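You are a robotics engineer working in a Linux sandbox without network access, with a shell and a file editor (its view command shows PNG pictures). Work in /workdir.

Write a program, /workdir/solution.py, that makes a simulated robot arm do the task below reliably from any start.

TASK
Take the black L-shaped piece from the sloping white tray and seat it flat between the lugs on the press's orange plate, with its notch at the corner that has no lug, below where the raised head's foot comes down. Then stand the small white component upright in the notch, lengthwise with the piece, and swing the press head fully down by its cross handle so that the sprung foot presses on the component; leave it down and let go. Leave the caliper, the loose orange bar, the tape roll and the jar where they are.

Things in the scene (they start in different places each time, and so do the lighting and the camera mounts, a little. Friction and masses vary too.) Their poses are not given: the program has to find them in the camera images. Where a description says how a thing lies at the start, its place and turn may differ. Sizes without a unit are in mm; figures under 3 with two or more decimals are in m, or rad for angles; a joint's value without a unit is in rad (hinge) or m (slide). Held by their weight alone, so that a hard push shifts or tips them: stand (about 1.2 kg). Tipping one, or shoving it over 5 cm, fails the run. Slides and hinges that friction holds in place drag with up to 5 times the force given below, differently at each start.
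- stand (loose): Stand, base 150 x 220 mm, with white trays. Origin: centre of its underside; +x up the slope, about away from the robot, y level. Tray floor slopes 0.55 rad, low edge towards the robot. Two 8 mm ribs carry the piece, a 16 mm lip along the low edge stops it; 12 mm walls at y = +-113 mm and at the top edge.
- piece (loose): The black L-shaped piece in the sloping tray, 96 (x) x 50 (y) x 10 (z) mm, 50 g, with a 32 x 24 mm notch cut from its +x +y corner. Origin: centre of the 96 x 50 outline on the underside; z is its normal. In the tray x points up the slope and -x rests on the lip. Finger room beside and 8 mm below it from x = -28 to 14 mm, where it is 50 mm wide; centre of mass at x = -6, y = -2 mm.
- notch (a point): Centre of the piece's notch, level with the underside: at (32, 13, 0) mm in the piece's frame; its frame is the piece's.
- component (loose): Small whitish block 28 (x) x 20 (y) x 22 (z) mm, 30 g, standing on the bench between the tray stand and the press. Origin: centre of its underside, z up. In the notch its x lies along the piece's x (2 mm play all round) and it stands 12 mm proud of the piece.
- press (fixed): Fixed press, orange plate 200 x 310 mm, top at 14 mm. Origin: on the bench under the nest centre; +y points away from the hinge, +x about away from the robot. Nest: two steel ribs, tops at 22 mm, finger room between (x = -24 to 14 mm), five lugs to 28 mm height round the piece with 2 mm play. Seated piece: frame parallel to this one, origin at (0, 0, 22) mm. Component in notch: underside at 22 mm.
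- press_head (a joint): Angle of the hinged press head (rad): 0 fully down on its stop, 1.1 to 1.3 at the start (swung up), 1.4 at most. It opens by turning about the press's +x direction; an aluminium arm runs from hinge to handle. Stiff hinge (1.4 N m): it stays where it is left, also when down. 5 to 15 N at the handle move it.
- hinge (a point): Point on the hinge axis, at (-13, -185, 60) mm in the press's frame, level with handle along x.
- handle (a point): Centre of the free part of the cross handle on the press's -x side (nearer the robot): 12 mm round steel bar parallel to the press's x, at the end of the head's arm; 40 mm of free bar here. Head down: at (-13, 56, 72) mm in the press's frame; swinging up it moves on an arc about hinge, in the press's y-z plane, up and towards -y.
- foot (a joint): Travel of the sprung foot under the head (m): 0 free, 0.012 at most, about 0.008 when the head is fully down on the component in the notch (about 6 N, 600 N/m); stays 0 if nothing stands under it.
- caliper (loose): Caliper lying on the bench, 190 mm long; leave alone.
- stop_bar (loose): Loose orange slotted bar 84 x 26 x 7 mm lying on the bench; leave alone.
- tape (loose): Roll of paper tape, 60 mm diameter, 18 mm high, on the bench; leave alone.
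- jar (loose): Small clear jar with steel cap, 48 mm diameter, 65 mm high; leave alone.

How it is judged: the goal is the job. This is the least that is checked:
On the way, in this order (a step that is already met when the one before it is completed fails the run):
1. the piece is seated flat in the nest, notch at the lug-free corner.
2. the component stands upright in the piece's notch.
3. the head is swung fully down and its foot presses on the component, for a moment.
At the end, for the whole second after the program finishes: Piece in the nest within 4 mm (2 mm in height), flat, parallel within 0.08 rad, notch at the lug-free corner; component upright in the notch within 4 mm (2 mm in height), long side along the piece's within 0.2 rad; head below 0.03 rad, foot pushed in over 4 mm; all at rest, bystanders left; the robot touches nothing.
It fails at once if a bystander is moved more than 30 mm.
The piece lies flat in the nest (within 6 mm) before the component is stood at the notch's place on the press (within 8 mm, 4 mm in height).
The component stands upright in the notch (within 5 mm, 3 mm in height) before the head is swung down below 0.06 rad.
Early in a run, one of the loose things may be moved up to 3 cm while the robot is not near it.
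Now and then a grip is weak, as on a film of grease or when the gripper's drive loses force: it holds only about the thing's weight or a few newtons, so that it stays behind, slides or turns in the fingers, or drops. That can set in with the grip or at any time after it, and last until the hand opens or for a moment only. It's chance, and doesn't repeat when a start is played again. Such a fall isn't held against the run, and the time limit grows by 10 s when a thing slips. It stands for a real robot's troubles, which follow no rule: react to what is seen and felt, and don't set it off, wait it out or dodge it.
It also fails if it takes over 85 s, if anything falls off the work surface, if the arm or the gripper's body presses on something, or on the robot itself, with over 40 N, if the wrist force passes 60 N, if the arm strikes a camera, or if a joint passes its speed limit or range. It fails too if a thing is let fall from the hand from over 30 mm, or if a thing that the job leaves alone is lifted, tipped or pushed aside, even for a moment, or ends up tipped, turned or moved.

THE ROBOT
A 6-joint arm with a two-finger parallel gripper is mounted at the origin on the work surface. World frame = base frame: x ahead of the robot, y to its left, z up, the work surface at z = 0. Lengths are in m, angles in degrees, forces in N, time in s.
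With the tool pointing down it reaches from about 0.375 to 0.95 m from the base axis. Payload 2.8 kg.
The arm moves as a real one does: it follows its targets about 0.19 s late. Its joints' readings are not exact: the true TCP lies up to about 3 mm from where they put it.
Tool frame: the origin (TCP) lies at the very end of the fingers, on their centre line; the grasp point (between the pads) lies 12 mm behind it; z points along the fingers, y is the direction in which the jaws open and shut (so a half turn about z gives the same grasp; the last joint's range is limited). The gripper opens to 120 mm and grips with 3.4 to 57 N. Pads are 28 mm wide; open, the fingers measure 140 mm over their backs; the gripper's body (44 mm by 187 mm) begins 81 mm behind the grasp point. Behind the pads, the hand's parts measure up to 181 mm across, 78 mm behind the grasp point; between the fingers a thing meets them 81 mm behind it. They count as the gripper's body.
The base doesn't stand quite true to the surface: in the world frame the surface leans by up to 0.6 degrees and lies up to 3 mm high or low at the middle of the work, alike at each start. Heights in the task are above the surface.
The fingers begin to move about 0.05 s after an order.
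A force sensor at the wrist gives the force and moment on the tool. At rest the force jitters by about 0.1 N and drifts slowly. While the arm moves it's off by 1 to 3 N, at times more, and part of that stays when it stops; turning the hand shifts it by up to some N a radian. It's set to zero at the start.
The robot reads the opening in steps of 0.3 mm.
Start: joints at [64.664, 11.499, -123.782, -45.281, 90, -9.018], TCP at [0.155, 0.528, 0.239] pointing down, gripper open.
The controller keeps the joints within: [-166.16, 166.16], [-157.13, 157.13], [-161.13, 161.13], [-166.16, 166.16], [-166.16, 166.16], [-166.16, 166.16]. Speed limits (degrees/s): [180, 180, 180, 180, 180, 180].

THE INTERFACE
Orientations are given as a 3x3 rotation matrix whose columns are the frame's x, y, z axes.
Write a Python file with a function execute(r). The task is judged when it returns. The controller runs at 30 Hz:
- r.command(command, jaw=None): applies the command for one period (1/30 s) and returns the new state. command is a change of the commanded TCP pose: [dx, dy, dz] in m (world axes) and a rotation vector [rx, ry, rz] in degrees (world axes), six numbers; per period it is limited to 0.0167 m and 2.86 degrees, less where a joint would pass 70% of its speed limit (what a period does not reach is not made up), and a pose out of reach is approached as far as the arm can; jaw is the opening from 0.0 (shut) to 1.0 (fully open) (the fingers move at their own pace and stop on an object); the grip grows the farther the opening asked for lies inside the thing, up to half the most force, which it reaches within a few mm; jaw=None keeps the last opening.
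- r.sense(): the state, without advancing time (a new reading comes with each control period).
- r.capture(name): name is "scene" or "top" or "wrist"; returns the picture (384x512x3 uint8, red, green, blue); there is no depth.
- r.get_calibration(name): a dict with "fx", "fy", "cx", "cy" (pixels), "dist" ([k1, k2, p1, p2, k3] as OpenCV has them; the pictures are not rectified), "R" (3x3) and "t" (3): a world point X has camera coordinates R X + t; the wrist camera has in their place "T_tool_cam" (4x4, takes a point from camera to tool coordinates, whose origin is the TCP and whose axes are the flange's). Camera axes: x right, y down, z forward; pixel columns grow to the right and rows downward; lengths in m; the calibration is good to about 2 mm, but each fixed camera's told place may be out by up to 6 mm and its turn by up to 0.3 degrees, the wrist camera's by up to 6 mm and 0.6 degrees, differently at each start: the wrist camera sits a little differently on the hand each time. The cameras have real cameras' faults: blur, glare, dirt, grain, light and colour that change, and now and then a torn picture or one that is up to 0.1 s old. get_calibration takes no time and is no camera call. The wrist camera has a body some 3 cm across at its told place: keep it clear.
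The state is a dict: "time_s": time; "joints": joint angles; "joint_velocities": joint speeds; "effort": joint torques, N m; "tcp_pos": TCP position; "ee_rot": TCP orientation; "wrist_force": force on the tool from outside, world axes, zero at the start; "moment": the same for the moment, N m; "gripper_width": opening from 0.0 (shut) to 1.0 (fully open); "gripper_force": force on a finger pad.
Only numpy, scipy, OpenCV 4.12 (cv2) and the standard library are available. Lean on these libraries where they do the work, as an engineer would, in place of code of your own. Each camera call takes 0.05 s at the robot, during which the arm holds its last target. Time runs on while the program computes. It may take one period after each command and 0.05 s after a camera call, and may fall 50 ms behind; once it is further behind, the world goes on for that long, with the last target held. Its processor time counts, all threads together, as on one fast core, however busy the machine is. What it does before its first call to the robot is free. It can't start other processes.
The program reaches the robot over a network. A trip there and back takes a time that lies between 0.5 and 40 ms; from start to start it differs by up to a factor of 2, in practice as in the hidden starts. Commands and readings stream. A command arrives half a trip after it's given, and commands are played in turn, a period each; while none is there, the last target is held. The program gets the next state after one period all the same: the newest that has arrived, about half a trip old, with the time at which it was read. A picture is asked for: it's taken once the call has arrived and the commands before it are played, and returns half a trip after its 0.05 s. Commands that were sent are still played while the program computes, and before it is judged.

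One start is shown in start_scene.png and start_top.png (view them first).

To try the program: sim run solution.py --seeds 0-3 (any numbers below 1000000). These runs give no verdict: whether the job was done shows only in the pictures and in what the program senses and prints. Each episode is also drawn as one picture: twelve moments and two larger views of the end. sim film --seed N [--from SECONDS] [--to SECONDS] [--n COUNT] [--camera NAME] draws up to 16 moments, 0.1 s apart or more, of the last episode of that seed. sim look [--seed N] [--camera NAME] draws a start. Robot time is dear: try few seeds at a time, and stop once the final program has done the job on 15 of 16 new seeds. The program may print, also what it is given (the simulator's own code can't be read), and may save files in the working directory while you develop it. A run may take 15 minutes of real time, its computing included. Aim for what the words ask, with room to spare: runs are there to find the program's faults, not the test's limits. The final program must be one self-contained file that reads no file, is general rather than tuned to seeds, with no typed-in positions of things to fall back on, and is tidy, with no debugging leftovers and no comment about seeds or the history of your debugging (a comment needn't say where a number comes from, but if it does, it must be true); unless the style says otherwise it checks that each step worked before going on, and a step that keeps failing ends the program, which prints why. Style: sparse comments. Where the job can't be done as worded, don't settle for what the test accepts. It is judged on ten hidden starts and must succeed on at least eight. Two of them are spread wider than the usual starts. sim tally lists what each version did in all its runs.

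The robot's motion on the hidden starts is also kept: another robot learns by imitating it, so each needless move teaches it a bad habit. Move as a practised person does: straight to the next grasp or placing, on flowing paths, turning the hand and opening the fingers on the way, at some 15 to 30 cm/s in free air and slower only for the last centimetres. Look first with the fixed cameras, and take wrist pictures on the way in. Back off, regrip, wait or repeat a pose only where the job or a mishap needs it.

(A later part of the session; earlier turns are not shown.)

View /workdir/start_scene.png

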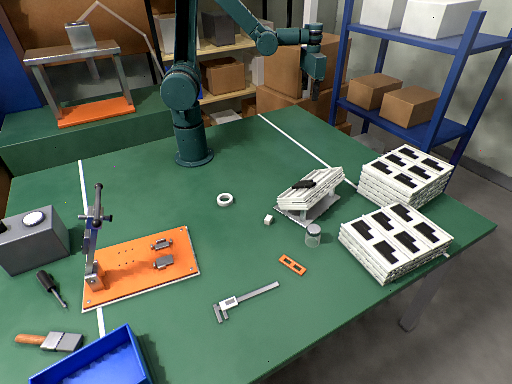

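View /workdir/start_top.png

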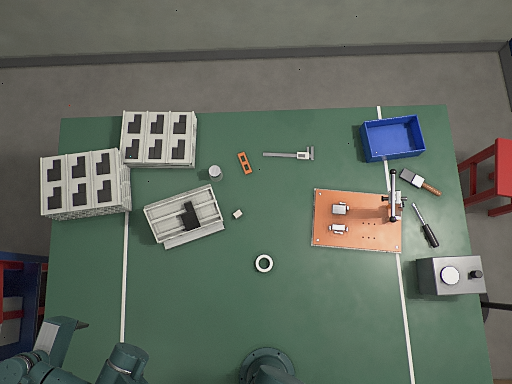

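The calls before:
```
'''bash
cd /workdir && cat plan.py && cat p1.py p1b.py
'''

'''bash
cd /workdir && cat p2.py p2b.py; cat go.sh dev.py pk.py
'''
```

```text
from off import *
import io,contextlib,os,sys
def fixed(img,c):
    T=np.eye(4);T[:3,:3]=c['R'];T[:3,3]=c['t'];return View(img,c,inv(T))
if not os.path.exists('d/lay.pkl'):
    L=[]
    for s in range(42):
        d=pickle.load(open(f'd/s{s}.pkl','rb'));top=fixed(d['top'][0],d['ctop']);sc=fixed(d['scene'][0],d['cscene'])
        P,_=find_press(top,sc);pc,_,tr=find_piece(top);L.append((P,pc,tr,find_blocks(top,sc,tr,P)[0]))
    pickle.dump(L,open('d/lay.pkl','wb'))
L=pickle.load(open('d/lay.pkl','rb'));rng=np.random.default_rng(0)
while len(L)<90:
    P=frame(rng.uniform(.35,.65),rng.uniform(-.32,-.06),0,rng.uniform(-.26,.26));tr=frame(rng.uniform(.32,.64),rng.uniform(.17,.45),.092,rng.uniform(-.1,.65),.55)
    b=frame(rng.uniform(.38,.75),rng.uniform(-.1,.2),0,rng.uniform(-1.57,1.57))
    if inside(level(tr),TRAY,b[:3,3],.045) or inside(P,PLATE,b[:3,3],.035) or offset(P,b)[1]<.1 or offset(P,tr)[1]<.27 or min(norm(T[:2,3]) for T in(P,tr,b))<.385: continue
    L.append((P,tr@frame(0,rng.uniform(-.04,.04)),tr,b))
def ik(T):
    z=T[:3,2];W=T[:3,3]-.24*z;q1=np.arctan2(W[1],W[0])-np.arcsin(.086/norm(W[:2]));e=np.array([np.cos(q1),np.sin(q1),0]);n=np.array([-e[1],e[0],0])
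    o,u=e@z,z[2];d=np.array([-u,o])/np.hypot(o,u);w=np.array([e@W,W[2]-.33])-.2*d;b=elbow_bend(T)
    q2=np.arctan2(w[0],w[1])-np.arctan2(.369*np.sin(b),.419+.369*np.cos(b));q4=np.arctan2(d[0],d[1])-q2-b
    D=d[0]*e+d[1]*UP;return np.degrees([q1,q2,-b,q4,np.arccos(-n@z),np.arctan2(T[:3,1]@D*-1,T[:3,0]@D)*-1])
body=np.array([(x,y,z) for x in(-22,22) for y in range(-94,95,12) for z in range(-180,-89,15)]+[(66+x,y,-163+z) for x in(-15,15) for y in(-15,15) for z in(-15,15)]+[(40*np.cos(a),40*np.sin(a),z) for a in np.arange(0,6.3,.8) for z in(-190,-235,-280)])*MM
def boxd(P,c,h): return norm(np.maximum(abs(P-np.array(c)*MM)-np.array(h)*MM,0),axis=-1).min()
class R:
    def __init__(s): s.T=START.copy();s.w=.12;s.rec=[];s.obj=0;s.ph=''
    def get_calibration(s,n): pass
    def sense(s): return dict(tcp_pos=s.T[:3,3].copy(),ee_rot=s.T[:3,:3].copy(),wrist_force=np.zeros(3),gripper_width=s.w/.12,gripper_force=28,joint_velocities=np.zeros(6))
    def command(s,c,jaw):
        s.T[:3,3]+=c[:3];s.T[:3,:3]=Rotation.from_rotvec(c[3:],degrees=True).as_matrix()@s.T[:3,:3]
        if jaw is not None: s.w=jaw*.12
        s.rec.append((s.ph,s.T.copy(),s.w));return s.sense()
S.clutter_beside=lambda *a:0
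for k,(P,pc,tr,b) in enumerate(L):
    r=R();j=Job(r);j.press,j.piece,j.tray,j.block,j.top,j.last_view,j.elevation=P,pc,tr,b.copy(),None,None,1.1+HANDLE_DOWN;a=j.arm
    j.look=lambda m,what,*x:{'the piece':pc,'the nest':P,'the component':b,'the notch':P@SEAT@NOTCH,'the handle':handle_at(P,j.elevation)}[what]
    j.wrist_view=lambda:None;j.see_piece_in_nest=lambda v:(P@SEAT,1);j.see_held_block=lambda v:0;j.fit_block=lambda v,T:(T,1)
    def grip(w): r.w=w;a.state=r.sense();a.held_width=w
    a.grip=grip;lo=a.lower;a.lower=lambda g,x:lo(g,0)
    with contextlib.redirect_stdout(io.StringIO()):
        r.ph='pp';j.pick_piece();held=j.held;r.ph='lp';j.place_piece();r.ph='pb';j.pick_block();r.ph='lb';j.place_block();r.ph='h';j.swing=lambda x:1;j.let_go_and_check=lambda x:1;j.lower_head()
    H=P@frame(.032,-.185,.06,roll=1.1);dh=[];dt=[];dp=[];hh=handle_at(P,j.elevation)[:3,3]
    for ph,T,w in r.rec[::2]:
        fg=np.array([(x,sg*y,z) for x in(-14,14) for sg in(1,-1) for y in(w/2e-3,w/2e-3+10) for z in range(-90,1,15)])*MM;A=apply(T,np.vstack([body,fg]))
        if not(ph=='h' and norm(T[:3,3]-hh)<.04):
            Q=apply(inv(H),A);dh.append((min(boxd(Q,(0,198,-8),(9,9,16)),boxd(Q,(0,200,14),(21,23,22)),boxd(Q,(0,241,12),(82,10,10)),boxd(Q,(0,110,5),(13,110,14))),ph))
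        if norm(T[:3,3]-pc[:3,3])>.045:
            dt.append((boxd(apply(inv(tr),A),(9,0,-20),(64,117,26)),ph))
            if ph=='lp': dt.append((boxd(apply(inv(tr)@T@held,PIECE_NEUTRAL[::3,:3]*[1,1,0]),(9,0,-20),(64,117,26)),'piece'))
    Q=np.array([ik(T) for _,T,_ in r.rec]);V=abs(np.diff(Q,axis=0)).max(0)*30
    bad=min(dh)[0]<.008 or min(dt)[0]<.012 or Q[:,2].min()<-158.5 or Q[:,3].min()<-160 or V.max()>118 or abs(Q[:,5]).max()>160
    if bad or k<2: print(k,'head %.0f %s tray %.0f %s'%(min(dh)[0]*1e3,min(dh)[1],min(dt)[0]*1e3,min(dt)[1]),'j3 %.0f %s j4 %.0f j6 %.0f'%(Q[:,2].min(),r.rec[Q[:,2].argmin()][0],Q[:,3].min(),abs(Q[:,5]).max()),'v',V.round(),r.rec[abs(np.diff(Q,axis=0)).max(1).argmax()][0],'across',round(j.across,1),'lean %.0f'%(hand_angles(inv(held))[1]/DEG),'press',P[:2,3]*1e3,'T %.1f'%(len(Q)/30))
"""Seat the L-shaped piece and the component in the press, then swing the head down."""
import cv2
import numpy as np
from scipy.interpolate import BPoly
from scipy.optimize import least_squares
from scipy.spatial.transform import Rotation

cv2.setNumThreads(1)

MM = 1e-3
DEG = np.pi / 180
DT = 1 / 30


class Failure(Exception):
    """The job cannot go on."""


class Mishap(Exception):
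    """One try at a step went wrong."""


# ---------------------------------------------------------------- poses

def frame(x=0.0, y=0.0, z=0.0, yaw=0.0, pitch=0.0, roll=0.0):
    """4x4 pose; a positive pitch raises the x axis."""
    T = np.eye(4)
    T[:3, :3] = Rotation.from_euler("ZYX", [yaw, -pitch, roll]).as_matrix()
    T[:3, 3] = x, y, z
    return T


def twist(v):
    T = np.eye(4)
    T[:3, :3] = cv2.Rodrigues(np.array(v[3:6], float))[0]
    T[:3, 3] = v[:3]
    return T


def offset(a, b):
    """Translation and rotation vector of pose b in the frame of pose a."""
    T = inv(a) @ b
    return np.r_[T[:3, 3], Rotation.from_matrix(T[:3, :3]).as_rotvec()]


def apply(T, points):
    return np.asarray(points) @ T[:3, :3].T + T[:3, 3]


def shifted(T, by):
    T = T.copy()
    T[:3, 3] += by
    return T


def yaw_of(T):
    return np.arctan2(T[1, 0], T[0, 0])


def level(T):
    return frame(*T[:3, 3], yaw_of(T))


def wrap(angle, period=2 * np.pi):
    return (angle + period / 2) % period - period / 2


inv, norm = np.linalg.inv, np.linalg.norm
UP = np.array([0.0, 0.0, 1.0])
FLIP = frame(roll=np.pi)


# ---------------------------------------------------------------- shapes
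# A colour is a set of weights on red, green, blue and saturation, and a fifth weight for
# brightness steps of either sign. An edge sample is a row: point, direction, and the colour
# whose response is higher on its left than on its right.

RED, GREEN, BLUE, SATURATION, EITHER = np.eye(5)
GREY = (RED + GREEN + BLUE) / 3
WHITE = 0.8 * RED - 0.2 * GREEN + 0.4 * BLUE
ORANGE = RED - GREEN
STEEL = BLUE - 0.35 * RED
# Glare can turn the black piece white, but never coloured.
NEUTRAL = 0.6 * EITHER - 0.5 * SATURATION


def box(x0, x1, y0, y1):
    return np.array([(x0, y0), (x1, y0), (x1, y1), (x0, y1)]) * MM


def raised(outline, z):
    return np.c_[outline, np.full(len(outline), z)]


def line(a, b, colour, spacing):
    length = norm(b - a)
    count = max(2, int(length / spacing))
    along = np.linspace(1.5 * MM, length - 1.5 * MM, count)[:, None]
    direction = (b - a) / length
    return np.c_[a + along * direction, np.tile(np.r_[direction, colour], (count, 1))]


def loop(corners, colour, spacing):
    return np.vstack([line(a, b, colour, spacing)
                      for a, b in zip(corners, np.roll(corners, -1, 0))])


def ring(centre, radius, colour, count=8, axes=np.eye(3)):
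    turn = np.linspace(0, 2 * np.pi, count, endpoint=False)[:, None]
    out = np.cos(turn) * axes[0] + np.sin(turn) * axes[1]
    return np.c_[centre + radius * out, np.cross(axes[2], out), np.tile(colour, (count, 1))]


def silhouette(top, eye):
    """Outer edges of an upright prism as seen from eye, given the edges of its top."""
    edges = top.copy()
    facing = np.sum(np.cross(top[:, 3:6], UP) * (eye - top[:, :3]), 1) > 0
    edges[facing, 2] = 0
    return edges


PIECE = np.array([(-48, -25), (48, -25), (48, 1), (16, 1), (16, 25), (-48, 25)]) * MM
PIECE_HEIGHT = 10 * MM
PIECE_GRIP_X = -6 * MM
NOTCH = frame(32 * MM, 13 * MM)
SEAT = frame(z=22 * MM)

TRAY_SLOPE = 0.55
TRAY_LEVEL = 92 * MM                    # height of the origin of a piece resting on the lip
TRAY = box(-54, 72.5, -117, 117)        # rim, about the origin of a piece in the tray's middle

BLOCK = box(-14, 14, -10, 10)
BLOCK_HEIGHT = 22 * MM
# Leaning the hand back keeps its body clear of the raised head's foot.
BLOCK_PITCH = 12 * DEG

PLATE = box(-100.7, 100.7, -225.5, 85.2)
PLATE_HEIGHT = 14 * MM
RIBS = [box(14, 48, -24, 24), box(-44, -24, -22, 22)]
LUGS = [box(50, 56, -21, 1), box(31, 45, -33, -27), box(-46, -32, -33, -27),
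        box(-46, -32, 27, 33), box(-56, -50, -15, 15)]
PLATE_EDGES = loop(raised(PLATE, PLATE_HEIGHT), ORANGE, 12 * MM)
RIB_EDGES = np.vstack([loop(raised(rib, 22 * MM), STEEL, 5 * MM) for rib in RIBS])
PRESS_EDGES = np.vstack(
    [RIB_EDGES, PLATE_EDGES[::2]]
    + [loop(raised(lug, 28 * MM), STEEL, 4 * MM) for lug in LUGS]
    + [ring(np.array([x, 70, 16]) * MM, 5 * MM, STEEL, 12) for x in (-85, 85)]
    + [ring(np.array([x, y, 14]) * MM, 2.7 * MM, -RED)
       for x in (-10, -60) for y in (-91.6, -111.6, -131.6)])

HINGE = frame(-13 * MM, -185 * MM, 60 * MM)
HANDLE_RADIUS = np.hypot(241, 12) * MM
HANDLE_DOWN = np.arctan2(12, 241)       # elevation of the handle about the hinge, head down
KNOBS = np.array([(-26.5, 0, 0), (115.5, 0, 0)]) * MM
KNOB_RADIUS = 9.7 * MM

FULL_OPENING = 120 * MM


PIECE_TOP = raised(PIECE - 0.6 * MM * np.sign(PIECE), PIECE_HEIGHT)   # it looks this much smaller
PIECE_DARK = loop(PIECE_TOP, -GREY, 4 * MM)
PIECE_NEUTRAL = loop(PIECE_TOP, NEUTRAL, 3 * MM)
BLOCK_WHITE = loop(raised(BLOCK, BLOCK_HEIGHT), WHITE, 2 * MM)
BLOCK_NEUTRAL = loop(raised(BLOCK, BLOCK_HEIGHT), NEUTRAL, 2 * MM)


def piece_edges(eye):
    return silhouette(PIECE_DARK, eye)


def piece_top_edges(eye):
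    return PIECE_NEUTRAL


def tray_edges(eye):
    return loop(raised(TRAY, 4 * MM), WHITE, 10 * MM)


def block_edges(eye):
    return BLOCK_WHITE


def block_top_edges(eye):
    return BLOCK_NEUTRAL


def handle_edges(eye):
    """Outlines of the handle's two black knobs."""
    rings = []
    for knob in KNOBS:
        z = (eye - knob) / norm(eye - knob)
        y = np.cross(z, [1, 0, 0])
        y /= norm(y)
        edges = ring(knob, KNOB_RADIUS, -GREY, 24, np.array([np.cross(y, z), y, z]))
        inward = (edges[:, 0] - knob[0]) * -np.sign(knob[0])
        rings.append(edges[inward < 0.6 * KNOB_RADIUS])
    return np.vstack(rings)


def finger_edges():
    """Outline of the fully open fingers as the wrist camera sees it, in the tool frame."""
    edges = []
    for a, b in [((14.1, 69.3, -57.3), (14.1, 67.7, -4.3)), ((13.4, 68, -2.3), (13.4, 62, -2.3)),
                 ((13, 60.1, -3.3), (-12, 60.1, -3.3)), ((-13.5, 60.4, -5.3), (-13.5, 60.4, -29.3))]:
        a, b = np.array(a) * MM, np.array(b) * MM
        edges += [line(a, b, -GREEN, 2 * MM), line(b * [1, -1, 1], a * [1, -1, 1], -GREEN, 2 * MM)]
    return np.vstack(edges)


FINGER_EDGES = finger_edges()
BODY_EDGE = line(np.array([21.7, 22, -102.3]) * MM, np.array([21.7, -22, -102.3]) * MM,
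                 -GREEN, 2 * MM)
# Points on the underside of the hand's body and on the fingers, in the tool frame.
HAND = np.array([(x, y, -90) for x in (-22, 22) for y in range(-94, 95, 10)]
                + [(x, y, z) for x in (-14, 14) for y in (-32, 32) for z in range(-80, 1, 20)]) * MM


def cuboid(x0, x1, y0, y1, z0, z1):
    return np.vstack([raised(box(x0, x1, y0, y1), z * MM) for z in (z0, z1)])
```

```text

# ---------------------------------------------------------------- vision

TONE = (255 * (np.arange(256) / 255) ** 0.7).astype(np.float32)


def response(steps, edges):
    """How well colour steps, a row of them per edge sample, suit those edges."""
    signed = steps @ edges[:, 6:10, None].astype(np.float32)
    return signed[..., 0] + edges[:, 10:] * np.abs(steps @ GREY[:4].astype(np.float32))


class View:
    """A picture with the pose of the camera that took it."""

    def __init__(self, picture, calibration, camera):
        c = calibration
        planes = cv2.split(cv2.GaussianBlur(cv2.LUT(picture, TONE), (5, 5), 0.8))
        high, low = np.maximum.reduce(planes), np.minimum.reduce(planes)
        self.image = cv2.merge([*planes, 255 * (high - low) / (high + 60)])
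        self.K = np.array([[c["fx"], 0, c["cx"]], [0, c["fy"], c["cy"]], [0, 0, 1.0]])
        self.dist = np.array(c["dist"], float)
        self.camera = camera
        self.clear = np.zeros(picture.shape[:2], np.uint8)
        self.clear[4:-4, 4:-4] = 1

    def eye(self, T):
        return apply(inv(T), self.camera[:3, 3])

    def project(self, T, points):
        p = apply(inv(self.camera) @ T, points)
        x, y = np.clip(p[..., 0] / p[..., 2], -1.2, 1.2), np.clip(p[..., 1] / p[..., 2], -1.2, 1.2)
        k1, k2, p1, p2, k3 = self.dist
        r2 = x * x + y * y
        radial = 1 + r2 * (k1 + r2 * (k2 + r2 * k3))
        u = x * radial + 2 * p1 * x * y + p2 * (r2 + 2 * x * x)
        v = y * radial + p1 * (r2 + 2 * y * y) + 2 * p2 * x * y
        return np.stack([u, v], -1) * np.diag(self.K)[:2] + self.K[:2, 2]

    def hide(self, T, points, margin=4):
        hull = cv2.convexHull(np.round(self.project(T, points)).astype(np.int32))
        cv2.fillConvexPoly(self.clear, hull, 0)
        cv2.polylines(self.clear, [hull], True, 0, 2 * margin)

    def sample(self, uv):
        uv = uv.astype(np.float32)
        return (cv2.remap(self.image, uv, None, cv2.INTER_LINEAR, borderMode=cv2.BORDER_REPLICATE),
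                cv2.remap(self.clear, uv, None, cv2.INTER_NEAREST) > 0)

    def normals(self, T, edges):
        uv = self.project(T, edges[:, :3])
        t = self.project(T, edges[:, :3] + MM * edges[:, 3:6]) - uv
        return uv, t[:, ::-1] * [-1, 1] / norm(t, axis=1, keepdims=True)

    def find_edges(self, T, edges, reach):
        """Best step across each edge sample: pixel, normal, contrast, and whether it is in view."""
        uv, normal = self.normals(T, edges)
        steps = np.arange(-reach - 1.5, reach + 1.6, 0.5)
        profile, clear = self.sample(uv[:, None] + steps[:, None] * normal[:, None])
        drop = response(profile[:, :-4] - profile[:, 4:], edges) * (clear[:, :-4] & clear[:, 4:])
        steps = steps[2:-2]
        k = (drop * np.exp(-0.5 * (steps / reach) ** 2))[:, 1:-1].argmax(1) + 1
        a, b, c = (drop[np.arange(len(k)), k + i] for i in (-1, 0, 1))
        fine = np.clip(0.5 * (a - c) / np.minimum(a - 2 * b + c, -1e-3), -1, 1)
        return uv + (steps[k] + 0.5 * fine)[:, None] * normal, normal, b, clear[:, clear.shape[1] // 2]


def fit(views, start, shape, spread, reaches=(6, 3, 2)):
    """Refine a pose on a shape's edges. Returns it and the share of visible edges matched.

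    spread holds the expected errors of start along and about its own axes.
    """
    spread = np.r_[spread, 0.5]
    v = np.zeros(7)
    for reach in reaches:
        T = start @ twist(v * spread)
        found, visible = [], 0
        for view in views:
            edges = shape(view.eye(T))
            pixel, normal, contrast, seen = view.find_edges(T, edges, reach)
            visible += seen.sum()
            use = seen & (contrast > 5)
            weight = contrast[use] / (contrast[use] + 15)
            found.append((view, edges[use, :3], pixel[use], normal[use], weight))
        weights = np.concatenate([f[4] for f in found])
        if len(weights) < 8:
            return start, 0.0

        def misses(v):
            # The last unknown is the bloom of bright areas, in pixels.
            T = start @ twist(v * spread)
            return np.concatenate([np.sum((view.project(T, points) - pixel) * normal, 1)
                                   for view, points, pixel, normal, _ in found]) + v[6] * spread[6]

        miss = misses(v)
        slope = np.stack([(misses(v + 0.01 * e) - miss) / 0.01 for e in np.eye(7)], 1)
        miss -= slope @ v
        scale = reach / 4

        def residuals(v):
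            m = miss + slope @ v
            return np.r_[weights * np.sign(m) * scale * np.sqrt(np.log1p((m / scale) ** 2)), 0.6 * v]

        v = least_squares(residuals, v, method="lm", xtol=1e-3, ftol=1e-3).x
    return start @ twist(v * spread), np.sum(np.abs(miss + slope @ v) < 1.0) / visible


def contrast_at(view, T, edges, shifts):
    """Mean edge support of a shape for each shift in its own x-y plane."""
    uv, normal = view.normals(T, edges)
    moved = view.project(T, edges[:, None, :3] + shifts)
    inner, seen = view.sample(moved - 2 * normal[:, None])
    outer, seen_too = view.sample(moved + 2 * normal[:, None])
    drop = response(inner - outer, edges)
    seen &= seen_too
    return np.sum(drop / (np.abs(drop) + 30) * seen, 0) / (0.7 * seen.sum(0) + 0.3 * len(edges))


def grid(half_x, half_y, step):
    x, y = (np.arange(-round(h / step), round(h / step) + 1) * step for h in (half_x, half_y))
    return np.stack(np.meshgrid(x, y, [0.0], indexing="ij"), -1)[:, :, 0]


def slide(view, T, edges, half_x, half_y, step):
    """The pose, shifted in its own x-y plane to where its edges show best."""
    shifts = grid(half_x, half_y, step).reshape(-1, 3)
    return T @ frame(*shifts[contrast_at(view, T, edges, shifts).argmax()])


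def rectify(view, plane, half_x, half_y, step, colour):
    """One colour response of the picture, resampled on the x-y plane of a pose."""
    pixels, clear = view.sample(view.project(plane, grid(half_x, half_y, step)))
    image = pixels @ colour[:4].astype(np.float32)
    if clear.any():
        image[~clear] = np.median(image[clear])
    return image


def correlate(image, step, layers, yaws, margin):
    """Best correlation of a drawing with the image at each pixel, and the yaw that gives it."""
    scores = []
    for yaw in yaws:
        turned = [(apply(frame(yaw=yaw), raised(outline, 0))[:, :2], v) for outline, v in layers]
        half = np.ceil((np.abs(turned[0][0]).max(0) + margin) / step).astype(int)
        drawing = np.zeros(4 * (2 * half + 1), np.float32)
        for outline, value in turned:
            corners = (outline / step + half + 0.5) * 4 - 0.5
            cv2.fillPoly(drawing, [np.round(corners[:, ::-1]).astype(np.int32)], value)
        drawing = cv2.resize(drawing, None, fx=0.25, fy=0.25, interpolation=cv2.INTER_AREA)
        padded = cv2.copyMakeBorder(image, *np.repeat(half, 2), cv2.BORDER_REFLECT_101)
        # The floor under the deviation stops faint patterns from matching.
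        size = drawing.shape[::-1]
        variance = cv2.blur(image * image, size) - cv2.blur(image, size) ** 2
        match = cv2.matchTemplate(padded, drawing - drawing.mean(), cv2.TM_CCORR)
        scores.append(match / (drawing.size * drawing.std() * np.sqrt(np.abs(variance) + 100)))
    return np.max(scores, 0), np.asarray(yaws)[np.argmax(scores, 0)]


def peaks(score, yaw, plane, step, count):
    """Poses and scores of the strongest separate maxima of a correlation."""
    top = np.argwhere(score == cv2.dilate(score, np.ones((9, 9), np.uint8)))
    top = top[np.argsort(-score[tuple(top.T)])[:count]]
    middle = (np.array(score.shape) - 1) / 2
    return [(plane @ frame(*(p - middle) * step, yaw=yaw[tuple(p)]), score[tuple(p)]) for p in top]


def search(view, guess, outline, height, colour, span, yaws, step, count=1):
    """Likely poses of a flat-topped thing near a guess."""
    plane = guess @ frame(z=height)
    half = span + np.abs(outline).max() + 10 * MM
    image = rectify(view, plane, half, half, step, colour)
    score, yaw = correlate(image, step, [(outline, 1)], yaws, 8 * MM)
    score[norm(grid(half, half, step), axis=-1) > span] = -1
    return [T for T, _ in peaks(score, yaw, guess, step, count)]


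def at_height(view, T, top, height):
    """Slide a pose along the line of sight to its top until its origin is at a height."""
    ray = apply(T, top * UP) - view.camera[:3, 3]
    return shifted(T, ray * (height - T[2, 3]) / ray[2])


def inside(T, outline, points, margin=0.0):
    """Whether points lie over a box outline of the pose."""
    local = apply(inv(T), points)[..., :2]
    return np.all((local > outline[0] - margin) & (local < outline[2] + margin), -1)


def best(fits):
    return max(fits, key=lambda found: found[1])


def calibrate_wrist(picture, calibration):
    """Pose of the wrist camera on the hand, from the outline of the open fingers."""
    told = np.array(calibration["T_tool_cam"])
    view = View(picture, calibration, np.eye(4))
    start = slide(view, inv(told), FINGER_EDGES, 9 * MM, 9 * MM, MM)
    spread = [3 * MM] * 3 + [0.3 * DEG] * 3
    hand, _ = fit([view], start, lambda eye: FINGER_EDGES, spread, (8, 4, 2))
    whole = np.vstack([FINGER_EDGES, BODY_EDGE])
    hand, quality = fit([view], hand, lambda eye: whole, spread, (6, 3, 2))
    return inv(hand), quality


def find_press(top, scene):
    bench, step = frame(0.6, 0, PLATE_HEIGHT), 6 * MM
    image = np.clip(rectify(top, bench, 0.42, 0.62, step, ORANGE), -10, 30) * 4
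    score, yaw = correlate(image, step, [(PLATE, 1)], np.arange(-60, 61, 5) * DEG, 15 * MM)
    press = peaks(score, yaw, bench, step, 1)[0][0] @ frame(z=-PLATE_HEIGHT)
    spread = [10 * MM, 10 * MM, 1e-6, 1e-6, 1e-6, 0.05]
    edges = np.vstack([PLATE_EDGES, RIB_EDGES])
    press, _ = fit([top], press, lambda eye: PLATE_EDGES, spread, (5, 3))
    press, quality = fit([top], press, lambda eye: edges, spread, (2,))
    other, other_quality = fit([scene], press, lambda eye: edges, spread, (6, 3, 2))
    if other_quality > 0.4:
        press = press @ twist(offset(press, other) / 2)
    return press, quality


def find_tray(view, piece):
    """Pose of the tray's middle, level with a piece that rests on its lip."""
    return slide(view, piece, tray_edges(None), 0, 70 * MM, 2 * MM)


def find_piece(top):
    """The one L in a tray of its own; those in the stacks have close neighbours."""
    plane, step = frame(0.55, 0.2, TRAY_LEVEL + 8 * MM), 4 * MM
    yaws = np.arange(-50, 71, 10) * DEG
    layers = [(box(-50, 55, -70, 70), 0), (PIECE * [np.cos(TRAY_SLOPE), 1], 1)]
    shape, yaw = correlate(rectify(top, plane, 0.36, 0.52, step, -GREY), step, layers, yaws, 0)
    distance = norm(grid(0.1, 0.1, step), axis=-1)
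    neighbour = cv2.dilate(shape, (np.abs(distance - 0.09) < 0.006).astype(np.uint8))
    pale = rectify(top, plane, 0.36, 0.52, 2 * step, -SATURATION)
    stand, _ = correlate(pale, 2 * step, [(box(-65, 65, -118, 118), 1)], yaws, 25 * MM)
    stand = cv2.resize(cv2.dilate(stand, np.ones((7, 13), np.uint8)), shape.shape[::-1])
    score = shape + stand - np.maximum(neighbour - 0.3, 0)
    found = []
    for T, value in peaks(score, yaw, plane, step, 4):
        start = T @ frame(pitch=TRAY_SLOPE) @ frame(z=-PIECE_HEIGHT)
        piece, quality = fit_on_slope([top], start, piece_edges, 1e-6, (3, 2))
        tray, tray_quality = fit_on_slope([top], find_tray(top, piece), tray_edges, 1e-6, (5, 2))
        piece[:3, :3] = tray[:3, :3]
        found.append((piece, (value + quality + tray_quality) / 4, tray))
    return best(found)

def fit_on_slope(views, start, shape, height_spread, reaches):
    """Fit a thing that has the tray's slope: it may shift, and turn about the vertical."""
    slope = frame(pitch=TRAY_SLOPE)

    def sloped(eye):
        edges = shape(apply(inv(slope), eye))
        return np.c_[apply(slope, edges[:, :3]), apply(slope, edges[:, 3:6]), edges[:, 6:]]

    spread = [6 * MM, 6 * MM, height_spread, 1e-6, 1e-6, 0.1]
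    base, quality = fit(views, level(start), sloped, spread, reaches)
    return base @ slope, quality


def find_blocks(top, scene, tray, press):
    """Places between the tray and the press that look like the block, the likeliest first."""
    middle = (tray[:3, 3] + press[:3, 3]) / 2
    plane, half, step = frame(*middle[:2], BLOCK_HEIGHT), 0.3, 3 * MM
    points = apply(plane, grid(half, half, step))
    yaws = np.arange(-90, 90, 15) * DEG
    score, yaw = correlate(rectify(top, plane, half, half, step, WHITE), step,
                           [(BLOCK, 1)], yaws, 18 * MM)
    side = rectify(scene, shifted(plane, -8 * MM * UP), half, half, step, WHITE)
    side, _ = correlate(side, step, [(box(-17, 17, -14, 14), 1)], [0.0], 20 * MM)
    score += 0.4 * cv2.dilate(side, np.ones((9, 9), np.uint8))
    score[(points[..., 1] > tray[1, 3]) | (points[..., 1] < press[1, 3] - 0.05)] = -1
    score[[0, 1, 2, -3, -2, -1]] = -1
    score[inside(level(tray), TRAY, points, 10 * MM) | inside(press, PLATE, points, 10 * MM)] = -1
    found = []
    for start, value in peaks(score, yaw, shifted(plane, -BLOCK_HEIGHT * UP), step, 3):
        block, quality = fit([top], start, block_edges, [MM, MM, 1e-6, 1e-6, 1e-6, 0.1], (2, 2))
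        found.append((block, value + 0.3 * quality))
    return [block for block, _ in sorted(found, key=lambda f: -f[1])]


def clutter_beside(view, grip):
    """Share of the fingers' room on either side of a grip that pale things take up."""
    image = rectify(view, level(grip), 44 * MM, 44 * MM, 2 * MM, WHITE)
    x, y, _ = np.abs(np.moveaxis(grid(44 * MM, 44 * MM, 2 * MM), -1, 0))
    room = (x < 19 * MM) & (y > 21 * MM) & (y < 35 * MM)
    return np.mean(image[room] > np.median(image) + 45)


def handle_at(press, elevation):
    """Pose of the handle's free part, parallel to the press."""
    y, z = HANDLE_RADIUS * np.cos(elevation), HANDLE_RADIUS * np.sin(elevation)
    return press @ HINGE @ frame(0, y, z)


def elevation_of(press, point):
    _, y, z = apply(inv(press @ HINGE), point)
    return np.arctan2(z, y)


def find_handle(views, press, low, high, slack):
    """Elevation of the handle at which the knobs show best."""
    elevations = np.arange(low, high, 0.012)
    shifts = grid(slack, slack, slack / 2).reshape(-1, 3)
    support = np.zeros(len(elevations))
    for view in views:
        for i, elevation in enumerate(elevations):
            T = handle_at(press, elevation)
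            support[i] += contrast_at(view, T, handle_edges(view.eye(T))[::2], shifts).max()
    return elevations[support.argmax()]

sh mk.sh
for s in "$@"; do rm -f d/last.pkl; sim run dev.py --seeds $s-$s | grep -v '^1 run'; mv d/last.pkl d/r$s.pkl; done
import sys, pickle, os, time, traceback, numpy as np
sys.path.insert(0,'/workdir')
import solution as S
np.set_printoptions(precision=1,suppress=True,linewidth=200)
class Rec:
    def __init__(s,r): s.r=r;s.log=[];s.pics=[]
    def command(s,c,jaw=None):
        st=s.r.command(c,jaw);s.log.append((np.array(c),jaw,st));return st
    def sense(s): return s.r.sense()
    def get_calibration(s,n): return s.r.get_calibration(n)
    def capture(s,n):
        a=s.r.sense();p=s.r.capture(n);s.pics.append((n,p,a,s.r.sense()));return p
def execute(r):
    R=Rec(r);fits=[];f0=S.fit
    def fit(views,start,shape,spread,reaches=(6,3,2)):
        T,q=f0(views,start,shape,spread,reaches);v=views[0]
        if R.log: fits.append((len(R.pics)-1,sys._getframe(1).f_code.co_name,start,T,q,v.project(T,shape(v.eye(T))[:,:3]),v.clear.copy(),v.camera))
        return T,q
    S.fit=fit
    if os.path.exists('/workdir/inject.py'): exec(open('/workdir/inject.py').read(),dict(S=S,R=R,np=np))
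    try: S.execute(R)
    except Exception: print(traceback.format_exc())
    S.fit=f0
    cal={n:r.get_calibration(n) for n in('top','scene','wrist')}
    pickle.dump((R.log,R.pics,fits,cal),open('/workdir/d/last.pkl','wb'))
import sys,pickle,numpy as np
np.set_printoptions(precision=1,suppress=True,linewidth=200)
for s in sys.argv[1:]:
    log,pics,fits,cal=pickle.load(open(f'd/r{s}.pkl','rb'))
    F=np.array([np.linalg.norm(l[2]['wrist_force']) for l in log]);t=np.array([l[2]['time_s'] for l in log]);out=[]
    while F.max()>8:
        i=F.argmax();out.append((round(t[i],1).item(),round(F[i])));F[abs(t-t[i])<1.2]=0
    print(s,sorted(out),'j3 min',min(l[2]['joints'][2] for l in log).round(),'j4',min(l[2]['joints'][3] for l in log).round())
```

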